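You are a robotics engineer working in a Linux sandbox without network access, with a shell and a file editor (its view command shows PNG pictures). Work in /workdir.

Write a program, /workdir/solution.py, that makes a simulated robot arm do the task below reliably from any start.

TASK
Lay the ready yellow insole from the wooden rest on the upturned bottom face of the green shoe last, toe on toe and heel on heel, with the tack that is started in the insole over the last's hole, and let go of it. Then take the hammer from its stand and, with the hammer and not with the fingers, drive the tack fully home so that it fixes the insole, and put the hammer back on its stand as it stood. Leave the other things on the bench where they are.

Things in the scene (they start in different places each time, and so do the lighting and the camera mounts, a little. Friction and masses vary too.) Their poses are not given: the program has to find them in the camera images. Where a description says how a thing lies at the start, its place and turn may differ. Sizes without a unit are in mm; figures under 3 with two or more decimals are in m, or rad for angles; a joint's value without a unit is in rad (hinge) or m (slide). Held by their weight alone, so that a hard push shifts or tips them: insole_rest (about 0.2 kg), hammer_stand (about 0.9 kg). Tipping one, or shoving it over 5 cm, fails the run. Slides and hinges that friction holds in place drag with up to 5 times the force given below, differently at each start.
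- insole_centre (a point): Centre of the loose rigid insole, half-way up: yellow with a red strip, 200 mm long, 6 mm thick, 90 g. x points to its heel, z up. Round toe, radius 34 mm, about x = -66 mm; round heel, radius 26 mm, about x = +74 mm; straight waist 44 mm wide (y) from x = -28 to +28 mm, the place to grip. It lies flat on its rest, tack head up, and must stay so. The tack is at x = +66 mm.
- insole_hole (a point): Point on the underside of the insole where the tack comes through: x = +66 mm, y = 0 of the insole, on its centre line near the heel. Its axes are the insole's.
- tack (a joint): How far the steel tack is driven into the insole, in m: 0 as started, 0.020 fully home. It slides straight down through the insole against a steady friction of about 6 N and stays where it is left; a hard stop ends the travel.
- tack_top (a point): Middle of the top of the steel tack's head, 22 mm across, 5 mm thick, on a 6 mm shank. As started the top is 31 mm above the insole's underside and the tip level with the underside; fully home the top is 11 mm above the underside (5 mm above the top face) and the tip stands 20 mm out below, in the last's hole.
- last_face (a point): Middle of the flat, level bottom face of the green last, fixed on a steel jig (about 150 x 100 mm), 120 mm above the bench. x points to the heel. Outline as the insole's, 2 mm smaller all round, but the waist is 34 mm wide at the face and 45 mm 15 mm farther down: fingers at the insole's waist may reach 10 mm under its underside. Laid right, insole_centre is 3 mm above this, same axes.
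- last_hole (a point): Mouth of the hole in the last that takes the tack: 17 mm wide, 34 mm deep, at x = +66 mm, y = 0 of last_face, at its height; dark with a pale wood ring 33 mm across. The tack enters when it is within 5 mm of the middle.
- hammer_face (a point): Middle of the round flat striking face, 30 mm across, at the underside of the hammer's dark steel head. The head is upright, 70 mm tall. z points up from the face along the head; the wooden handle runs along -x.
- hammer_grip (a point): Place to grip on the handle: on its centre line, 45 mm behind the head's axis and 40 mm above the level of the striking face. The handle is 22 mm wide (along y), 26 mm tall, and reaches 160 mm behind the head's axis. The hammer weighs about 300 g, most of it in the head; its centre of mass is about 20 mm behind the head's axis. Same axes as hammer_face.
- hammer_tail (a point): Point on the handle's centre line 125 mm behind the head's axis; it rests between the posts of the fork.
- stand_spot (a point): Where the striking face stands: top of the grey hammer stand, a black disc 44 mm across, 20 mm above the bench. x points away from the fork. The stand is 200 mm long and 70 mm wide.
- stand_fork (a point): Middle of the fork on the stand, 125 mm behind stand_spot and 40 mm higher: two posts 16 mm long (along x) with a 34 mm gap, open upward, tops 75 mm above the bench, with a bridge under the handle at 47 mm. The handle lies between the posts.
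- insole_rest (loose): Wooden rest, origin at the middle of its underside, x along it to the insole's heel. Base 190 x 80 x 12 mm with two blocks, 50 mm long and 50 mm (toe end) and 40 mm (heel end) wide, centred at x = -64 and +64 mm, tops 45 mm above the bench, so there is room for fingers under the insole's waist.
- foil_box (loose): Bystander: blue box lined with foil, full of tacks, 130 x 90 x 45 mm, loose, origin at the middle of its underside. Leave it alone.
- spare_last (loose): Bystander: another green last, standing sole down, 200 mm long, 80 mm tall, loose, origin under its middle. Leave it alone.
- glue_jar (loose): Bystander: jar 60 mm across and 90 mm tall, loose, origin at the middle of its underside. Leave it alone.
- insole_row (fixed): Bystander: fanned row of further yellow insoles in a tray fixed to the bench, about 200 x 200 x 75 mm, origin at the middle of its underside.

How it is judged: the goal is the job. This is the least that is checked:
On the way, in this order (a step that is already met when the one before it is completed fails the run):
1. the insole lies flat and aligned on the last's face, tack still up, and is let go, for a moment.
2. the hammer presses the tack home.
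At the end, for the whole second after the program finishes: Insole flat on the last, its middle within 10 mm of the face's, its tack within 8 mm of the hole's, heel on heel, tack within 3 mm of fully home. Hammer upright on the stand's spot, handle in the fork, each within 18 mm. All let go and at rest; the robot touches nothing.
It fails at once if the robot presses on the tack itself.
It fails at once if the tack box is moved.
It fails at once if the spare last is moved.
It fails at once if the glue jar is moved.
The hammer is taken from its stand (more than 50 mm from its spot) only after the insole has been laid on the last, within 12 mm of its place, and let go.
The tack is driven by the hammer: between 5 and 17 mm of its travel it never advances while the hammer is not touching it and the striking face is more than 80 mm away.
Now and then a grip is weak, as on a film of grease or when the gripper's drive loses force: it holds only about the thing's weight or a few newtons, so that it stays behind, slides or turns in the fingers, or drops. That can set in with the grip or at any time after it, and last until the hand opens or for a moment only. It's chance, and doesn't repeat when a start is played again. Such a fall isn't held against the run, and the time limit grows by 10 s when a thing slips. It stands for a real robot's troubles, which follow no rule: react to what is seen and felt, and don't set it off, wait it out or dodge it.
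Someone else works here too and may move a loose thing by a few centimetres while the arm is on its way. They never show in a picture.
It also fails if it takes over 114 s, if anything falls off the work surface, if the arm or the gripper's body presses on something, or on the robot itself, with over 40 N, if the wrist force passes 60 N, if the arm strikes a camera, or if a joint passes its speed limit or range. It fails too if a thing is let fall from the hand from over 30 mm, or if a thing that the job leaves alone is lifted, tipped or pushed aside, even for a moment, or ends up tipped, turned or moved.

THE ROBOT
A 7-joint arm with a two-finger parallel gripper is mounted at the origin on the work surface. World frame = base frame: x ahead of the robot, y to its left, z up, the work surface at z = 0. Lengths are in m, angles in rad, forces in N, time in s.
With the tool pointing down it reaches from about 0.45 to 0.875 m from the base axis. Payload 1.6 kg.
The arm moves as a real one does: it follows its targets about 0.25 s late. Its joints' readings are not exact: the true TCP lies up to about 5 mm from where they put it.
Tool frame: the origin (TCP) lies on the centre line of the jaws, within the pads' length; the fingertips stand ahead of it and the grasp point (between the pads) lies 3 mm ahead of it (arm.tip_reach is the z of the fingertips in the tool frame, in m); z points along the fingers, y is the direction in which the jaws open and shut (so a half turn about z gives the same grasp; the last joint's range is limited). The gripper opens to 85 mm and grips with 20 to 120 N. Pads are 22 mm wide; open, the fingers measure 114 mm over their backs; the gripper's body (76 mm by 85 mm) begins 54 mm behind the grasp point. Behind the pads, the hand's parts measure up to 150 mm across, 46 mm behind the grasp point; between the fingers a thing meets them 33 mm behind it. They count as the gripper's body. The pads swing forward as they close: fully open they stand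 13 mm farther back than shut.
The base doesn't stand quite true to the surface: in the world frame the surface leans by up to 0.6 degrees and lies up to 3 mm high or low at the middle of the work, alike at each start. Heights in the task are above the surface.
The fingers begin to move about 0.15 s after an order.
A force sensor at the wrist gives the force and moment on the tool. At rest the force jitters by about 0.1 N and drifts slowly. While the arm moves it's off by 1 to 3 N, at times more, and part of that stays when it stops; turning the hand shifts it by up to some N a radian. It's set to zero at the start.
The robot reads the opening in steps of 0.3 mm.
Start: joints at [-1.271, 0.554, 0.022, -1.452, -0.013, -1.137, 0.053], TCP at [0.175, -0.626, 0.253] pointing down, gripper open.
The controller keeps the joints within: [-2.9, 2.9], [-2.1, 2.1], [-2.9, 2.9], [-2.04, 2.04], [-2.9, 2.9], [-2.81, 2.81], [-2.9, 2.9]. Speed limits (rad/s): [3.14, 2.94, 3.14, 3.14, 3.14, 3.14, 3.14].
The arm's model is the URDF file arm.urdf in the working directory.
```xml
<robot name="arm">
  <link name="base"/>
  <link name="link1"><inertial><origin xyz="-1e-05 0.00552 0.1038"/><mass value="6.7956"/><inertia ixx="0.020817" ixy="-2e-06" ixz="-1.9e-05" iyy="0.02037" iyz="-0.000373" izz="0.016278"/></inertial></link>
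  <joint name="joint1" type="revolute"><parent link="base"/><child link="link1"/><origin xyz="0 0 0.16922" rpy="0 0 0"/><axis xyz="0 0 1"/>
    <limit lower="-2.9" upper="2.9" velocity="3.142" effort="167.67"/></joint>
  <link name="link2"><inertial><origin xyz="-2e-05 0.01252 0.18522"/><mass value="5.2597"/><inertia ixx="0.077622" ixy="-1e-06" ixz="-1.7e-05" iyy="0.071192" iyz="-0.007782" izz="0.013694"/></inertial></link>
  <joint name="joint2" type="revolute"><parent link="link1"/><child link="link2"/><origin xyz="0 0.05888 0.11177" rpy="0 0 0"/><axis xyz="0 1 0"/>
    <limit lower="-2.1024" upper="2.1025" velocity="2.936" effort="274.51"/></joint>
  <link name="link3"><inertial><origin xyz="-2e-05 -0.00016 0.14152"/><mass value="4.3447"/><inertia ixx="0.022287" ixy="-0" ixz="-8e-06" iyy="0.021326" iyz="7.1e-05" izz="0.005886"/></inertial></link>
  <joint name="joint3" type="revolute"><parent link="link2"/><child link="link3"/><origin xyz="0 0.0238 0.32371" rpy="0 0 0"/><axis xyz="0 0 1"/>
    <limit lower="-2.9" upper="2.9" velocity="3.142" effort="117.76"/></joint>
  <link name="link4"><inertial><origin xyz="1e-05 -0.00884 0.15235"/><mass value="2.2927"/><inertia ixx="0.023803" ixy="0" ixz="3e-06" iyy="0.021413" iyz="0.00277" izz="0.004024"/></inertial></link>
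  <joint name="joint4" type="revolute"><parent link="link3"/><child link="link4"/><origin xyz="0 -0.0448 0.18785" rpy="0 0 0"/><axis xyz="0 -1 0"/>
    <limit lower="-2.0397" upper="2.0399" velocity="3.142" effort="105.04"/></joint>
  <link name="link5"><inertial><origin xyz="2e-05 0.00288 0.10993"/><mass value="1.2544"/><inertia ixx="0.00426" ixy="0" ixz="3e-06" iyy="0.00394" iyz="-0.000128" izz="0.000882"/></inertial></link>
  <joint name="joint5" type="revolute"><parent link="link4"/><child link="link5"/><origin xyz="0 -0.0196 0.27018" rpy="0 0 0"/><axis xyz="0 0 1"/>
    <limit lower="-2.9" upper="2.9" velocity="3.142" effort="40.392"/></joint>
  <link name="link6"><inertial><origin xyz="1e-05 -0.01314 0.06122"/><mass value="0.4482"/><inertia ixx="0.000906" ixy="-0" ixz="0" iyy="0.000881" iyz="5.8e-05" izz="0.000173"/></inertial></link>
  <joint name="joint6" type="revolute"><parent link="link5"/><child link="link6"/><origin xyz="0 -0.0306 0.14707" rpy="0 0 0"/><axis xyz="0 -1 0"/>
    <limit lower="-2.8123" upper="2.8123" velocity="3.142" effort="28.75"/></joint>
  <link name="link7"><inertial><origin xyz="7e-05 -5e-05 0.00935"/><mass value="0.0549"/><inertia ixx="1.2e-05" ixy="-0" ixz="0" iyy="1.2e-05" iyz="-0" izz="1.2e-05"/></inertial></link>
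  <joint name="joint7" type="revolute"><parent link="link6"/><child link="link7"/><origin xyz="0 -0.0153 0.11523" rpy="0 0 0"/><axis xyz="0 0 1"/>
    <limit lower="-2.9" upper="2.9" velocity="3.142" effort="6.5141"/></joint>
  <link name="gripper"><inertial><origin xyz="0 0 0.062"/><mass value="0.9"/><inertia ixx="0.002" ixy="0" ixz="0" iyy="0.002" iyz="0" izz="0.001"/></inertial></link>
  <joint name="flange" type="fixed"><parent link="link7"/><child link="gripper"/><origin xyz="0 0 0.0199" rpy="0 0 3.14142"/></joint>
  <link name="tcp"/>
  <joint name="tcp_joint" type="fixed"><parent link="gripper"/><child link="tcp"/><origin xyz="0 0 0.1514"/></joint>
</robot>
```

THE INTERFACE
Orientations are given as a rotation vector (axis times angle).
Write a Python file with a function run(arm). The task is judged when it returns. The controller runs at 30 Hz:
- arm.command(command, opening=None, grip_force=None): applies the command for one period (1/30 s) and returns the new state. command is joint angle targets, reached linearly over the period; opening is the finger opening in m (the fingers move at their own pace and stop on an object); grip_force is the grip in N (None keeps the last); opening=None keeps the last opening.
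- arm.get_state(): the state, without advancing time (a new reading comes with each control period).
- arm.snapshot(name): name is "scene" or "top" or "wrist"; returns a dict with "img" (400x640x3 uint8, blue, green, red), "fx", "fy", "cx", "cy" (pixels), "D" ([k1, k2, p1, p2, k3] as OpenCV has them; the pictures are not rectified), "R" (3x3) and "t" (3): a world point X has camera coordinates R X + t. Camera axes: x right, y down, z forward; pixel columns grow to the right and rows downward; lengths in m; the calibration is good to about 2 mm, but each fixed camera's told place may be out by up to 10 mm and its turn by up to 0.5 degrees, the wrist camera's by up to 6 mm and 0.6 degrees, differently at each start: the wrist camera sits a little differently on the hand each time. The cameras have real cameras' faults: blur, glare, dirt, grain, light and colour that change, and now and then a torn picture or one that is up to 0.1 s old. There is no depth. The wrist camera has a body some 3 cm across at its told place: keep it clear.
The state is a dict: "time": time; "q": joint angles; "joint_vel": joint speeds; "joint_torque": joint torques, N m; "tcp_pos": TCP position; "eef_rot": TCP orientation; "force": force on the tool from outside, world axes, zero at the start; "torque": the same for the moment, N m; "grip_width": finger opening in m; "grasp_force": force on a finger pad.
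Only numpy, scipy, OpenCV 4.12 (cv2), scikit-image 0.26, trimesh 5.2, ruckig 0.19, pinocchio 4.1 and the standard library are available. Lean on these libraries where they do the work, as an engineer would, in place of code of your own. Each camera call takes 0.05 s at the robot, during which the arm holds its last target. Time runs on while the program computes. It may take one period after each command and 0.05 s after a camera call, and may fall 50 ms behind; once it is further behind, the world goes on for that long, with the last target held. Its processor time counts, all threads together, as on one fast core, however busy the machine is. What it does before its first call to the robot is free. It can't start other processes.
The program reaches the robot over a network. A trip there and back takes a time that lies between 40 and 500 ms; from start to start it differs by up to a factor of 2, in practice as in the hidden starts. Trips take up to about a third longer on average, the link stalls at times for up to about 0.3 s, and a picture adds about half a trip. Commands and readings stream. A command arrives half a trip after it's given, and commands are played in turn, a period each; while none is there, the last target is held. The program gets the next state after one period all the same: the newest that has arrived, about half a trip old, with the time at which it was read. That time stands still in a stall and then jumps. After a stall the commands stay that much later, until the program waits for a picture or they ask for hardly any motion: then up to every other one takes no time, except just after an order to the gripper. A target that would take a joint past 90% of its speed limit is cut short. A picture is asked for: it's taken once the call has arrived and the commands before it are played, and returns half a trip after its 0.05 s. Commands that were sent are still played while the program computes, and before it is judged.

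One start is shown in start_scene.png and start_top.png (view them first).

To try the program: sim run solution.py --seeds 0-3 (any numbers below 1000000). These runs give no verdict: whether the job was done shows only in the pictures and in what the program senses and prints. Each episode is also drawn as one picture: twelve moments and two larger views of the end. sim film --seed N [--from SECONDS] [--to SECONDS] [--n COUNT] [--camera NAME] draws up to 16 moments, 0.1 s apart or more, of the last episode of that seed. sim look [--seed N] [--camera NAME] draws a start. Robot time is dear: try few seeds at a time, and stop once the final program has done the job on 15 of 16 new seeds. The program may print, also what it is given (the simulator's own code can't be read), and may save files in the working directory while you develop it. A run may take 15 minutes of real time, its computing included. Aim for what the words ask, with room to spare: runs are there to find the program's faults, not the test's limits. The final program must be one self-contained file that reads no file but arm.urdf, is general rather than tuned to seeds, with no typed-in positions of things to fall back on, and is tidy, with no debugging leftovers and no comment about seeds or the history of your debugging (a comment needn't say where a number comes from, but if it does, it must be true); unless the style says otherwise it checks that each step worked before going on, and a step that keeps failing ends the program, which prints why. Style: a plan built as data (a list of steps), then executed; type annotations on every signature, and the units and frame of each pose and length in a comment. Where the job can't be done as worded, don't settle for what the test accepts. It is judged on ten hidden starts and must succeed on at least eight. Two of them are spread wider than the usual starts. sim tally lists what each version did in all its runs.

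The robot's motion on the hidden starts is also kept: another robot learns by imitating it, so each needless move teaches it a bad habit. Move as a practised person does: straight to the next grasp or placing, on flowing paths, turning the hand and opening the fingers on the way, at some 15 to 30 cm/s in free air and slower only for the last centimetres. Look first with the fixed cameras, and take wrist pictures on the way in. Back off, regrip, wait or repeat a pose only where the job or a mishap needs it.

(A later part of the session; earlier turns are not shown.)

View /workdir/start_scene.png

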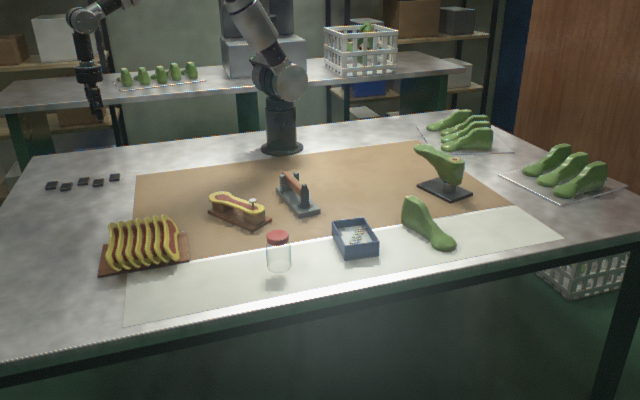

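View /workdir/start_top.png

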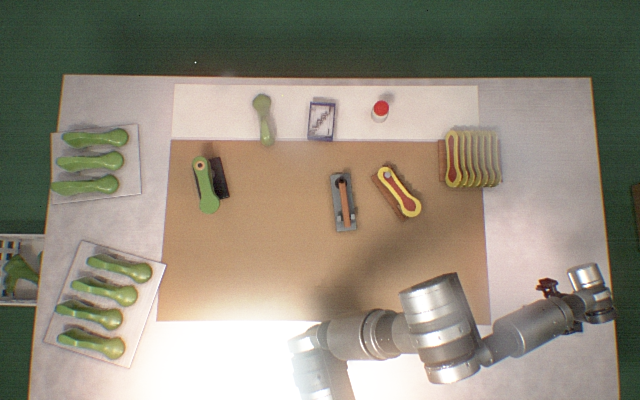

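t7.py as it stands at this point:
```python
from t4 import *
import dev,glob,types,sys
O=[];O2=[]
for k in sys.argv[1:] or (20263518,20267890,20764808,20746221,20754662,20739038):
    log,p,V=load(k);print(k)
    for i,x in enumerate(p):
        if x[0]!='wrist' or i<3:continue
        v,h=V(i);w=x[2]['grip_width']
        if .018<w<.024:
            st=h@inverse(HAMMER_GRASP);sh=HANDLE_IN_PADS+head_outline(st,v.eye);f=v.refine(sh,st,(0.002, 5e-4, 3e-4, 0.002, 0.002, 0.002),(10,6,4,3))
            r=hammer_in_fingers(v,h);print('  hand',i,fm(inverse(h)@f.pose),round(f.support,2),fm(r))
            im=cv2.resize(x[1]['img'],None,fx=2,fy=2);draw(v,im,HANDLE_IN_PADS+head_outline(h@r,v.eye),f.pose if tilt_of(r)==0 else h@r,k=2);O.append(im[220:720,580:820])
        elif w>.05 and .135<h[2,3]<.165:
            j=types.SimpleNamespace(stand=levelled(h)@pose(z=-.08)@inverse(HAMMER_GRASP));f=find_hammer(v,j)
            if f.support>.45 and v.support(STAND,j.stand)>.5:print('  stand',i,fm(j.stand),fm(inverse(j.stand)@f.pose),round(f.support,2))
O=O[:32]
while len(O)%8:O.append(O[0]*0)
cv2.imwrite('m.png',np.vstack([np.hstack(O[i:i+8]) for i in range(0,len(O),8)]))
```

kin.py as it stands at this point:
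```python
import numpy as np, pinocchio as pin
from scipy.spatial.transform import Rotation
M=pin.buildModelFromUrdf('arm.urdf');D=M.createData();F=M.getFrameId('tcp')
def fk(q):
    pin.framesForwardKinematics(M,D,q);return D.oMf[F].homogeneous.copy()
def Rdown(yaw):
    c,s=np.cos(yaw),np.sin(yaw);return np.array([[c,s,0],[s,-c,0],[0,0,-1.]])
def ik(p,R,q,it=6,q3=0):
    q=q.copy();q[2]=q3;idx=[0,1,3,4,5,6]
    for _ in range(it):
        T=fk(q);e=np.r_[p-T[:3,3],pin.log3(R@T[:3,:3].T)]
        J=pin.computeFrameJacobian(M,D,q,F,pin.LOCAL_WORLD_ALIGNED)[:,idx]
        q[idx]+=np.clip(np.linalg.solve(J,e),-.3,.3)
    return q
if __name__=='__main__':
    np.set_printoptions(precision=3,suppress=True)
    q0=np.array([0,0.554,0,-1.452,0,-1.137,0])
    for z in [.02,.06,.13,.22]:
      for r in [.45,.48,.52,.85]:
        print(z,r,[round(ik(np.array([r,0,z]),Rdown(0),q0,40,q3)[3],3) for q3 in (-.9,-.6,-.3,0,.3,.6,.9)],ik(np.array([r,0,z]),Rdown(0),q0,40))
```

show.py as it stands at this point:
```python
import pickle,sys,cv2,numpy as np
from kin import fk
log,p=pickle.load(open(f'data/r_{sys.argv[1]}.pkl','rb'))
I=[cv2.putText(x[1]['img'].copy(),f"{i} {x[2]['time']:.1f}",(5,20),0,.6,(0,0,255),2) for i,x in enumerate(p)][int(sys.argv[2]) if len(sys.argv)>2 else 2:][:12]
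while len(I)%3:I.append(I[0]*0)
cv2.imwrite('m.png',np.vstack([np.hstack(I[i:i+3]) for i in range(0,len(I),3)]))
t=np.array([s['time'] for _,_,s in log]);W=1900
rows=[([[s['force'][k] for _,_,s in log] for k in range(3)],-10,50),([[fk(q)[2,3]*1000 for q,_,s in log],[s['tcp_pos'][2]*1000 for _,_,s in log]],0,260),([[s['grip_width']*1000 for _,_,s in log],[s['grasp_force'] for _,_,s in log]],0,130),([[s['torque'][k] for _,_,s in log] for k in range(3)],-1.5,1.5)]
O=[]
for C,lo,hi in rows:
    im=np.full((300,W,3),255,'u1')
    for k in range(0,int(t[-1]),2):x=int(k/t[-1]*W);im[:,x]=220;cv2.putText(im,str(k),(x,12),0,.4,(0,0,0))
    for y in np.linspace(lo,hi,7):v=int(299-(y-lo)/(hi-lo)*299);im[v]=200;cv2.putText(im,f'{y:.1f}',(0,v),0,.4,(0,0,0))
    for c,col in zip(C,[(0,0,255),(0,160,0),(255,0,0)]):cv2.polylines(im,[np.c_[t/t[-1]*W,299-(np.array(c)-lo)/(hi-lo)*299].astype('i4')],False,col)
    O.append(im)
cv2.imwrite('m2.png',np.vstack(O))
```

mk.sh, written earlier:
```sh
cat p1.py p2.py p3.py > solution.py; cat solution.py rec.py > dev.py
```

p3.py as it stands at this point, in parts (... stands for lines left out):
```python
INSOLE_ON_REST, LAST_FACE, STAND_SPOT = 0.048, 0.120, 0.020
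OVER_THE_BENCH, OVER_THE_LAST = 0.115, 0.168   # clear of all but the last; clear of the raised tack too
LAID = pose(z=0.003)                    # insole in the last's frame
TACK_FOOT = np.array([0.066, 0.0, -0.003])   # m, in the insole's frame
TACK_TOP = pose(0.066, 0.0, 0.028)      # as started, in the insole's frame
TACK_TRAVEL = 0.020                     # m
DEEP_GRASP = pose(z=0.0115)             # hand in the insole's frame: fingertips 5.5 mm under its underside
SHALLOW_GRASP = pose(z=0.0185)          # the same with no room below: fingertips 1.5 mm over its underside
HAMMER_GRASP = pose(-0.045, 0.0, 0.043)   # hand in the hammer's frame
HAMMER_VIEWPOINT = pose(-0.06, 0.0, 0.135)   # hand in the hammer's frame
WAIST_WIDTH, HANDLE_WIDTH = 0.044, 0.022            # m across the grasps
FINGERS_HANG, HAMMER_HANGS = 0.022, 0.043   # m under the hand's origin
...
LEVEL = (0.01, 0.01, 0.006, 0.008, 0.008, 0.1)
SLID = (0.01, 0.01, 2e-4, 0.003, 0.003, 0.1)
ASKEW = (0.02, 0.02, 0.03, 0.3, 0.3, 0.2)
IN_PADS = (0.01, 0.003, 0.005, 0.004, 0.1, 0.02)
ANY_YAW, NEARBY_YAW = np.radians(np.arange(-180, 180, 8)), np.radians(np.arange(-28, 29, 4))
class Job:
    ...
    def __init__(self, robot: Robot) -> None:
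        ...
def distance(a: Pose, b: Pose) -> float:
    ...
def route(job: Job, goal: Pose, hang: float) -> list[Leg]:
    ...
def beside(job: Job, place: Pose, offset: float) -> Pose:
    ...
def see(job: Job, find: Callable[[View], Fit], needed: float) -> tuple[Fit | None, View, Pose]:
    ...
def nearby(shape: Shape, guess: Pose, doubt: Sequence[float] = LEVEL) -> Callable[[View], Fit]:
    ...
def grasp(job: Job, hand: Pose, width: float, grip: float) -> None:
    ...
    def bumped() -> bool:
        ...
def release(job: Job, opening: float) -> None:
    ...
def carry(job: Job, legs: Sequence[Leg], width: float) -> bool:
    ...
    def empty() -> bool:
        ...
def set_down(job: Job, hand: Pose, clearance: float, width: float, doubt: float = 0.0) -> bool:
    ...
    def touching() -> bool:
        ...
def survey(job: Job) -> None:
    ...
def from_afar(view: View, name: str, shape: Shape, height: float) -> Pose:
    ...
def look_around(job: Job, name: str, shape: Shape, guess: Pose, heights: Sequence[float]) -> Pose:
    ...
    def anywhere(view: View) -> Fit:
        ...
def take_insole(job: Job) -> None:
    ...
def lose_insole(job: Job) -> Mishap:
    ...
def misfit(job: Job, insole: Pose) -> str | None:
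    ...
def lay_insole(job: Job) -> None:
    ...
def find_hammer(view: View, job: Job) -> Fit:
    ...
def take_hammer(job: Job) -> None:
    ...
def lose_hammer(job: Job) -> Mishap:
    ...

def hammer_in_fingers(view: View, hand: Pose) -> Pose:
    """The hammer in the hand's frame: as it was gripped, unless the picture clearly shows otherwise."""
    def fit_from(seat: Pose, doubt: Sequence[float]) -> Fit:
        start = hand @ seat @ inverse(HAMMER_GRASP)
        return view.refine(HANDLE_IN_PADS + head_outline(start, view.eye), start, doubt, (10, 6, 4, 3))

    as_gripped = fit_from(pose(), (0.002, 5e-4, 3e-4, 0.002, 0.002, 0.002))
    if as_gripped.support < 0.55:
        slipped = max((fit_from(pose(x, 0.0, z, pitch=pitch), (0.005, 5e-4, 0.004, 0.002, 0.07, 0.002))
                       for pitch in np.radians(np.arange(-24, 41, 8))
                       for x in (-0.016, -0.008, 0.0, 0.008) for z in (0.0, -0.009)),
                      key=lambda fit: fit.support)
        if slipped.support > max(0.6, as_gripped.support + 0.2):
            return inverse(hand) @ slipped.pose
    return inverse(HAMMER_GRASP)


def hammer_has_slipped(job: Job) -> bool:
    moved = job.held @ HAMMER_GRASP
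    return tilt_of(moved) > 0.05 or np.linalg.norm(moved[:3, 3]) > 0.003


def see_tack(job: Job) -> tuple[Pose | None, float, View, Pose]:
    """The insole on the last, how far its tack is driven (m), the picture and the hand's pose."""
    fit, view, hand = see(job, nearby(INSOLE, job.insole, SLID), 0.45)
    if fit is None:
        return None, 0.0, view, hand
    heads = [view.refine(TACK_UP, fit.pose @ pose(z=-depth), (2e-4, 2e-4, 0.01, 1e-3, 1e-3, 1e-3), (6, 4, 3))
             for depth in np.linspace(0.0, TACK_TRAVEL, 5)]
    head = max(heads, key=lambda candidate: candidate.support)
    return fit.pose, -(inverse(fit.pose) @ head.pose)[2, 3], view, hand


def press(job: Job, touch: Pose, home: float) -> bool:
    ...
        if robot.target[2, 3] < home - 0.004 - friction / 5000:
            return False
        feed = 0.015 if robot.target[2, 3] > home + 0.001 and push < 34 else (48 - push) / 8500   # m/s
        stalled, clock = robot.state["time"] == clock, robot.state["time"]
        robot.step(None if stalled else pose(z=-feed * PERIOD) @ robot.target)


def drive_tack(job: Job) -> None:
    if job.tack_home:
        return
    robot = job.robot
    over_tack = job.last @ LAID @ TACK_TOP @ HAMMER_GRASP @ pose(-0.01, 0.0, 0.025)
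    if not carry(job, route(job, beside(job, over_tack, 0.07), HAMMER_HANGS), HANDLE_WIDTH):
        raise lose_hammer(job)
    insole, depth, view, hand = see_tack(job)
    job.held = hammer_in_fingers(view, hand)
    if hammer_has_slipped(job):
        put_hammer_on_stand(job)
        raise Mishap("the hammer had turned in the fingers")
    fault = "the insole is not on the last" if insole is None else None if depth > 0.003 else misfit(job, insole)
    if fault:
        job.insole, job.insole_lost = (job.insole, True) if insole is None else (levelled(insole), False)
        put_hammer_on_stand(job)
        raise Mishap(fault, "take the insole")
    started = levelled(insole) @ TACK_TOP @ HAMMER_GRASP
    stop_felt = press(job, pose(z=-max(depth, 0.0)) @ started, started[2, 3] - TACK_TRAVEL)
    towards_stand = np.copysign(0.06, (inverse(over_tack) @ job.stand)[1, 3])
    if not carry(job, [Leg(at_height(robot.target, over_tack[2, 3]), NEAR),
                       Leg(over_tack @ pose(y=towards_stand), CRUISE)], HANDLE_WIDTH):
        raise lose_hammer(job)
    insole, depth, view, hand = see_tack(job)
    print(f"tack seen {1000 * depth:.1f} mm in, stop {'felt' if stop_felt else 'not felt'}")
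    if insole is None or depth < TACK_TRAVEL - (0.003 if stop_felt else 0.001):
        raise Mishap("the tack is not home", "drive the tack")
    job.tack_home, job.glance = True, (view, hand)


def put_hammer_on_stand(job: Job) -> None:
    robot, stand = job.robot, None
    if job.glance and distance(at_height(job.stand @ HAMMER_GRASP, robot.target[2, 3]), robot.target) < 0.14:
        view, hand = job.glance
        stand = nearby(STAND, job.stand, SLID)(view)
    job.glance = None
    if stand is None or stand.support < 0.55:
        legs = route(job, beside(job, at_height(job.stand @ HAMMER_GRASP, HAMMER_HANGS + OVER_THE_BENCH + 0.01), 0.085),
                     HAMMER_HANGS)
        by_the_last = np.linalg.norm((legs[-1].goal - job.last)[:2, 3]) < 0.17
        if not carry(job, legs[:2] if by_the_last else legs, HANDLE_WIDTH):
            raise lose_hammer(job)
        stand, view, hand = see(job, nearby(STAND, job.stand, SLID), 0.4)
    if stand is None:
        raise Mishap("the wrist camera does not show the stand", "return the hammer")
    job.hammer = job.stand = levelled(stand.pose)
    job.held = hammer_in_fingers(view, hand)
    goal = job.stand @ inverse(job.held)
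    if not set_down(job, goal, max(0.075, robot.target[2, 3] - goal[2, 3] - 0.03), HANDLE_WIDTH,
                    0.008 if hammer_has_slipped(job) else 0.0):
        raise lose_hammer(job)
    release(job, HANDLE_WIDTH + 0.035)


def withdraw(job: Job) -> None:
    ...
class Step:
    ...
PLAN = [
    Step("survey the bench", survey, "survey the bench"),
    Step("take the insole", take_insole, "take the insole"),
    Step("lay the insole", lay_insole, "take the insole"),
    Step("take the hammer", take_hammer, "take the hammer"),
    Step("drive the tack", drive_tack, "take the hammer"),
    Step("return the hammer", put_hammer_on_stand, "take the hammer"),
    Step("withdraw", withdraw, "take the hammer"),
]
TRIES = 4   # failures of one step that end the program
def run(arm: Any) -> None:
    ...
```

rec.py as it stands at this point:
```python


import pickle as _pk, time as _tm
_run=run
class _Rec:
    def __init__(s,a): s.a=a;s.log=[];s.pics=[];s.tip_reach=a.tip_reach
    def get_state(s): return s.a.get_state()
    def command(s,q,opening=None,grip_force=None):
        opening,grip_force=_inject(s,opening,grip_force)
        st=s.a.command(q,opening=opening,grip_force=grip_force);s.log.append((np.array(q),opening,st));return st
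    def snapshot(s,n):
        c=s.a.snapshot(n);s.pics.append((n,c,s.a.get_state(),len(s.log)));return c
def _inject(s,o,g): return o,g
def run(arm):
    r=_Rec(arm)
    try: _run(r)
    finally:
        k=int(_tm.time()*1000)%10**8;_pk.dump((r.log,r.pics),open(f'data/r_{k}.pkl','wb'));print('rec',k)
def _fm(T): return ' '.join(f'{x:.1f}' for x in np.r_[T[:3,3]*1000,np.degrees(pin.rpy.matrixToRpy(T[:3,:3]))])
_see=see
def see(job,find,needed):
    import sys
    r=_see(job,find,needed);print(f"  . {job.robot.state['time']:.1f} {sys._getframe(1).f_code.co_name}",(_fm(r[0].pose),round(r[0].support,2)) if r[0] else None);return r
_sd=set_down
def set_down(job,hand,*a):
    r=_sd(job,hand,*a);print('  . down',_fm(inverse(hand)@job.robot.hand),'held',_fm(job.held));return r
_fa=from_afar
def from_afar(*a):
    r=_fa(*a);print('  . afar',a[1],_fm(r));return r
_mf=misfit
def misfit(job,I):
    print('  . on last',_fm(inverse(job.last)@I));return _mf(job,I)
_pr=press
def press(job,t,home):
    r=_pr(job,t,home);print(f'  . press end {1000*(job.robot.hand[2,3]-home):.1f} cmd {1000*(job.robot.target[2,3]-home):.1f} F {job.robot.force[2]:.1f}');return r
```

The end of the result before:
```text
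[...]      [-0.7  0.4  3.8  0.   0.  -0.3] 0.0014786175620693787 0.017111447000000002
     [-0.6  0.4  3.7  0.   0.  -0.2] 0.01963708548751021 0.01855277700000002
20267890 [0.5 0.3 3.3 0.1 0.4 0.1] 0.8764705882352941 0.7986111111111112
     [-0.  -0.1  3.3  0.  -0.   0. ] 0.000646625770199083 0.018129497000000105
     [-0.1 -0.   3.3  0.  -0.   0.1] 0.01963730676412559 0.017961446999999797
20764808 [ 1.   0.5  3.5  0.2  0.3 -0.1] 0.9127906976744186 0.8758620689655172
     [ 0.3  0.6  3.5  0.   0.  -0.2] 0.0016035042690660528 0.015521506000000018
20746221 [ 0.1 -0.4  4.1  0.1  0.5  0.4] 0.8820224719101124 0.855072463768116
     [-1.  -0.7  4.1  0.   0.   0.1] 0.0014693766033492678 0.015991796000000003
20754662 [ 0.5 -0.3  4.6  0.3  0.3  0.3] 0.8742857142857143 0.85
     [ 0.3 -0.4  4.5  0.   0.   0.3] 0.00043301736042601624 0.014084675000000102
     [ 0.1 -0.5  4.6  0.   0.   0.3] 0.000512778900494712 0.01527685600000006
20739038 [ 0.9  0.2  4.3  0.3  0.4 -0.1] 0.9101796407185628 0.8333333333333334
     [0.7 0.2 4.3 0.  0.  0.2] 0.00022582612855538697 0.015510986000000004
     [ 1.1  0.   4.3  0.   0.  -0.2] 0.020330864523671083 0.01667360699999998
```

```bash
cd /workdir; python - <<'E'
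s=open('p3.py').read()
def rep(a,b):
    global s
    assert a in s,a
    s=s.replace(a,b)
rep("fit_from(pose(), (0.002, 5e-4, 3e-4, 0.002, 0.002, 0.002))","fit_from(pose(), (0.002, 5e-4, 0.0015, 0.002, 0.002, 0.002))")
a=s.index('def hammer_has_slipped');b=s.index('def see_tack')
s=s[:a]+'''def too_askew_to_press(held: Pose) -> bool:
    moved = HAMMER_GRASP @ held
    return tilt_of(moved) > 0.09 or abs(moved[0, 3]) > 0.008 or abs(moved[2, 3]) > 0.01


'''+s[b:]
rep("    if hammer_has_slipped(job):\n","    if too_askew_to_press(job.held):\n")
rep("0.008 if hammer_has_slipped(job) else 0.0","0.0 if np.allclose(job.held @ HAMMER_GRASP, np.eye(4)) else 0.008")
a=s.index('def press');b=s.index('def drive_tack')
s=s[:a]+'''def press(job: Job, touch: Pose, travel: float) -> bool:
    """From the hand pose at which the face meets the tack, push it travel m down to its stop.

    The arm answers late, so near the stop the feed slows to what the force leaves room for under
    the wrist's limit. Returns whether the stop was felt.
    """
    robot = job.robot
    hanging, clock = robot.force[2], robot.state["time"]
    home, drag, met = touch[2, 3] - travel, [], False   # hand height at the stop (m); forces on the way (N)
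    robot.glide([Leg(pose(z=0.024) @ touch, CRUISE), Leg(pose(z=0.004) @ touch, 0.06)])
    while robot.width > HANDLE_WIDTH - 0.007:
        push, height = robot.force[2] - hanging, robot.hand[2, 3]
        if push > 4 and not met:
            home, met = max(home, height - travel), True
        if met and height > home + 0.003:
            drag.append(push)
        friction = float(np.median(drag)) if drag else 0.0
        if push > 40 or (drag and height < home + 0.003 and push > friction + 7):
            return True
        if robot.target[2, 3] < home - 0.005 - friction / 4500:
            return False
        feed = 0.015 if robot.target[2, 3] > home + 0.001 and push < 34 else (48 - push) / 8500   # m/s
        stalled, clock = robot.state["time"] == clock, robot.state["time"]
        robot.step(None if stalled else pose(z=-feed * PERIOD) @ robot.target)
    raise lose_hammer(job)


'''+s[b:]
rep('''    started = levelled(insole) @ TACK_TOP @ HAMMER_GRASP
    stop_felt = press(job, pose(z=-max(depth, 0.0)) @ started, started[2, 3] - TACK_TRAVEL)
''','''    driven = depth if depth > 0.003 else 0.0
    stop_felt = press(job, levelled(insole) @ TACK_TOP @ pose(z=-driven) @ inverse(job.held), TACK_TRAVEL - driven)
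''')
open('p3.py','w').write(s)
s=open('rec.py').read()
rep("def press(job,t,home):\n    r=_pr(job,t,home);","def press(job,t,tr):\n    home=t[2,3]-tr;r=_pr(job,t,tr);")
rep("print('rec',k)","print('rec',k,'weak at',[round(b[2]['time'],1) for a,b in zip(r.log,r.log[1:]) if b[1]==0 and b[2]['grasp_force']<.7*a[2]['grasp_force'] and a[2]['grasp_force']>25])")
open('rec.py','w').write(s)
E
sh mk.sh; python t7.py 20764808 20267890| grep hand; sim run dev.py --seeds 7-10
```

```text
  hand 10 [ 44.2   0.5 -43.1   0.    0.   -0. ] 0.44 [ 45.   0. -43.   0.  -0.   0.]
  hand 11 [ 44.    0.2 -43.2  -0.    0.   -0. ] 0.58 [ 45.   0. -43.   0.  -0.   0.]
  hand 13 [ 44.    0.4 -43.1   0.    0.   -0. ] 0.41 [ 45.   0. -43.   0.  -0.   0.]
  hand 14 [ 43.9   0.2 -43.2   0.    0.    0. ] 0.64 [ 45.   0. -43.   0.  -0.   0.]
  hand 16 [ 44.    0.4 -43.1   0.    0.   -0. ] 0.51 [ 45.   0. -43.   0.  -0.   0.]
  hand 17 [ 44.    0.2 -43.2   0.    0.   -0. ] 0.64 [ 45.   0. -43.   0.  -0.   0.]
  hand 19 [ 43.3   0.3 -43.2  -0.1   0.   -0. ] 0.49 [ 45.   0. -43.   0.  -0.   0.]
  hand 20 [ 44.    0.2 -43.2   0.    0.1  -0. ] 0.58 [ 45.   0. -43.   0.  -0.   0.]
  hand 6 [ 45.5  -0.4 -43.    0.    0.   -0. ] 0.41 [ 45.   0. -43.   0.  -0.   0.]
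  hand 7 [ 44.5  -0.1 -43.1  -0.    0.   -0. ] 0.62 [ 45.   0. -43.   0.  -0.   0.]
  hand 8 [ 45.5   0.2 -43.1  -0.    0.   -0. ] 0.52 [ 45.   0. -43.   0.  -0.   0.]
  hand 9 [ 44.1  -0.4 -43.2  -0.    0.1   0. ] 0.65 [ 45.   0. -43.   0.  -0.   0.]
  hand 10 [ 44.3  -0.  -43.   -0.1   0.   -0. ] 0.64 [ 45.   0. -43.   0.  -0.   0.]
seed 7: ran (32.13 s, 0.65 s of it while the program computed)
  peaks (forces smoothed over 0.04 s; joint_speed as a share of its limit): {'wrist_N': 23.77, 'joint_speed': 0.25}
  printed:
      . afar insole 428.5 231.3 47.9 0.0 -0.0 34.8
      . afar last 551.0 -193.9 120.3 0.0 0.0 -12.7
      . afar hammer 669.3 -95.7 20.1 0.0 0.0 -18.0
      . 5.7 take_insole ('429.0 232.6 52.3 0.2 -0.2 34.9', 0.9)
      . 10.6 lay_insole ('549.2 -194.9 119.7 0.0 0.1 -12.3', 0.85)
      . down 0.3 0.4 1.2 -0.0 -0.0 0.1 held 0.5 0.1 -12.5 0.1 0.3 0.1
      . 13.3 lay_insole ('550.0 -195.0 124.0 0.2 0.4 -12.2', 0.88)
      . on last 0.8 0.1 4.3 0.2 0.4 0.1
      . 15.5 take_hammer ('671.8 -98.4 19.8 -0.0 -0.1 -18.1', 0.81)
      . 19.6 see_tack ('549.5 -195.4 124.0 0.0 0.0 -12.0', 0.58)
      . on last 0.3 -0.5 4.3 0.0 0.0 0.3
      . press end -2.3 cmd -6.8 F 16.6
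      . 25.9 see_tack ('549.3 -195.5 124.0 0.0 0.0 -12.1', 0.66)
    tack seen 20.2 mm in, stop felt
      . down 0.2 0.1 0.6 0.0 -0.0 0.0 held 45.0 0.0 -43.0 0.0 -0.0 0.0
      . 30.4 withdraw ('668.0 -98.0 20.6 0.0 -0.1 -17.6', 0.85)
    done: the insole is tacked on the last and the hammer is back on its stand
    rec 20966264 weak at []
seed 8: ran (32.31 s, 0.41 s of it while the program computed)
  peaks (forces smoothed over 0.04 s; joint_speed as a share of its limit): {'wrist_N': 25.85, 'joint_speed': 0.22}
  printed:
      . afar insole 491.6 265.3 48.1 0.0 0.0 -32.3
      . afar last 512.0 -168.2 120.2 0.0 0.0 -20.7
      . afar hammer 557.7 -41.2 20.3 0.0 0.0 -1.0
      . 6.2 take_insole ('491.0 267.5 53.4 0.1 0.1 -31.8', 0.94)
      . 11.2 lay_insole ('511.7 -164.8 119.1 0.1 -0.1 -20.5', 0.83)
      . down -0.1 0.2 2.2 0.0 0.1 -0.0 held -0.0 -0.0 -12.5 0.0 0.7 -0.1
      . 13.7 lay_insole ('512.0 -164.8 123.9 0.3 0.3 -20.4', 0.86)
      . on last 0.3 0.1 4.9 0.3 0.3 0.1
      . 16.0 take_hammer ('557.0 -37.0 21.5 -0.0 -0.0 -0.8', 0.7)
      . 20.1 see_tack ('511.6 -165.6 123.9 -0.0 -0.0 -20.4', 0.56)
      . on last 0.2 -0.7 4.9 -0.0 -0.0 0.1
      . press end -0.5 cmd -4.8 F 16.5
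      . 25.8 see_tack ('511.5 -165.5 123.9 -0.0 -0.0 -20.4', 0.62)
    tack seen 19.4 mm in, stop felt
      . down -0.1 0.0 0.6 0.0 -0.0 0.0 held 45.0 0.0 -43.0 0.0 -0.0 0.0
      . 30.5 withdraw ('556.8 -38.8 21.6 0.0 -0.0 -1.8', 0.73)
    done: the insole is tacked on the last and the hammer is back on its stand
    rec 20966186 weak at []
seed 9: ran (34.97 s, 0.4 s of it while the program computed)
  peaks (forces smoothed over 0.04 s; joint_speed as a share of its limit): {'wrist_N': 22.54, 'joint_speed': 0.41}
  printed:
      . afar insole 623.4 196.9 47.9 0.0 -0.0 29.1
      . afar last 564.6 -315.6 120.0 0.0 -0.0 11.3
      . afar hammer 657.1 -19.7 20.1 0.0 0.0 -28.5
      . 5.7 take_insole ('613.8 191.6 52.2 0.2 -0.7 29.5', 0.92)
      . 10.9 lay_insole ('556.1 -322.2 118.8 0.1 -0.1 12.5', 0.81)
      . down 0.3 0.1 1.5 -0.0 -0.0 0.0 held -0.2 0.0 -12.0 0.1 -0.0 -0.0
      . 13.3 lay_insole ('556.5 -322.3 123.3 0.3 -0.0 12.6', 0.89)
      . on last 0.5 -0.2 4.5 0.3 -0.0 0.1
      . 16.3 take_hammer ('647.7 -25.1 21.9 -0.1 -0.1 -27.6', 0.68)
      . 21.0 see_tack ('557.2 -322.0 123.3 0.0 -0.0 12.5', 0.67)
      . on last 1.1 -0.1 4.5 0.0 -0.0 0.0
      . press end -0.7 cmd -5.9 F 16.4
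      . 26.9 see_tack ('557.0 -322.1 123.3 0.0 -0.0 12.5', 0.64)
    tack seen 19.8 mm in, stop felt
      . 29.0 put_hammer_on_stand ('647.6 -25.9 21.8 -0.0 -0.0 -28.2', 0.62)
      . down 0.2 0.1 0.6 0.0 -0.0 -0.0 held 45.0 0.0 -43.0 0.0 -0.0 0.0
      . 33.2 withdraw ('647.6 -26.2 21.6 -0.0 -0.0 -28.1', 0.76)
    done: the insole is tacked on the last and the hammer is back on its stand
    rec 20968051 weak at []
seed 10: ran (33.46 s, 0.42 s of it while the program computed)
  peaks (forces smoothed over 0.04 s; joint_speed as a share of its limit): {'wrist_N': 21.38, 'joint_speed': 0.28}
  printed:
      . afar insole 443.7 252.7 48.0 0.0 -0.0 12.9
      . afar last 535.3 -279.9 120.2 0.0 0.0 -17.1
      . afar hammer 542.5 -83.1 20.0 0.0 0.0 -3.4
      . 5.7 take_insole ('445.3 247.9 52.6 0.2 -0.2 13.5', 0.91)
      . 10.9 lay_insole ('538.3 -286.2 118.8 0.1 0.1 -16.3', 0.87)
      . down 0.2 0.4 1.4 -0.0 -0.0 0.1 held 0.1 -0.0 -12.5 0.0 0.2 0.0
      . 13.2 lay_insole ('539.0 -286.3 123.1 0.2 0.2 -16.2', 0.91)
      . on last 0.7 0.1 4.3 0.2 0.2 0.1
      . 15.8 take_hammer ('547.4 -89.0 19.3 0.1 -0.1 -3.7', 0.8)
      . 19.9 see_tack ('539.0 -286.2 123.0 0.0 0.0 -16.2', 0.67)
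      . on last 0.6 0.2 4.3 0.0 0.0 0.1
      . press end -2.0 cmd -6.6 F 15.8
      . 25.9 see_tack ('539.0 -286.1 123.1 0.0 0.0 -16.2', 0.67)
    tack seen 19.0 mm in, stop felt
      . 27.4 put_hammer_on_stand ('544.4 -87.3 19.3 -0.0 0.0 -2.8', 0.69)
      . down -0.1 0.0 0.6 0.0 -0.0 -0.0 held 45.0 0.0 -43.0 0.0 -0.0 0.0
      . 31.7 withdraw ('544.4 -87.8 20.7 0.0 -0.0 -3.0', 0.7)
    done: the insole is tacked on the last and the hammer is back on its stand
    rec 20966833 weak at []
seed 7 drawn, picture: /workdir/pics/film_23_7.png
seed 8 drawn, picture: /workdir/pics/film_23_8.png
seed 9 drawn, picture: /workdir/pics/film_23_9.png
seed 10 drawn, picture: /workdir/pics/film_23_10.png
4 run
```

View /workdir/pics/film_23_7.png

```bash
cd /workdir; cat >> show.py <<'E'
from kin import fk
P=np.array([s['tcp_pos'] for _,_,s in log]);sp=np.linalg.norm(P[3:]-P[:-3],axis=1)/np.maximum(t[3:]-t[:-3],1e-3)
im=np.full((300,W,3),255,'u1');im[::75]=200;cv2.polylines(im,[np.c_[t[2:-1]/t[-1]*W,299-sp/.4*299].astype('i4')],False,(0,0,0));cv2.imwrite('m2.png',np.vstack(O[:3]+[im]))
E
python show.py 20966264
```

View /workdir/m2.png

View /workdir/m.png

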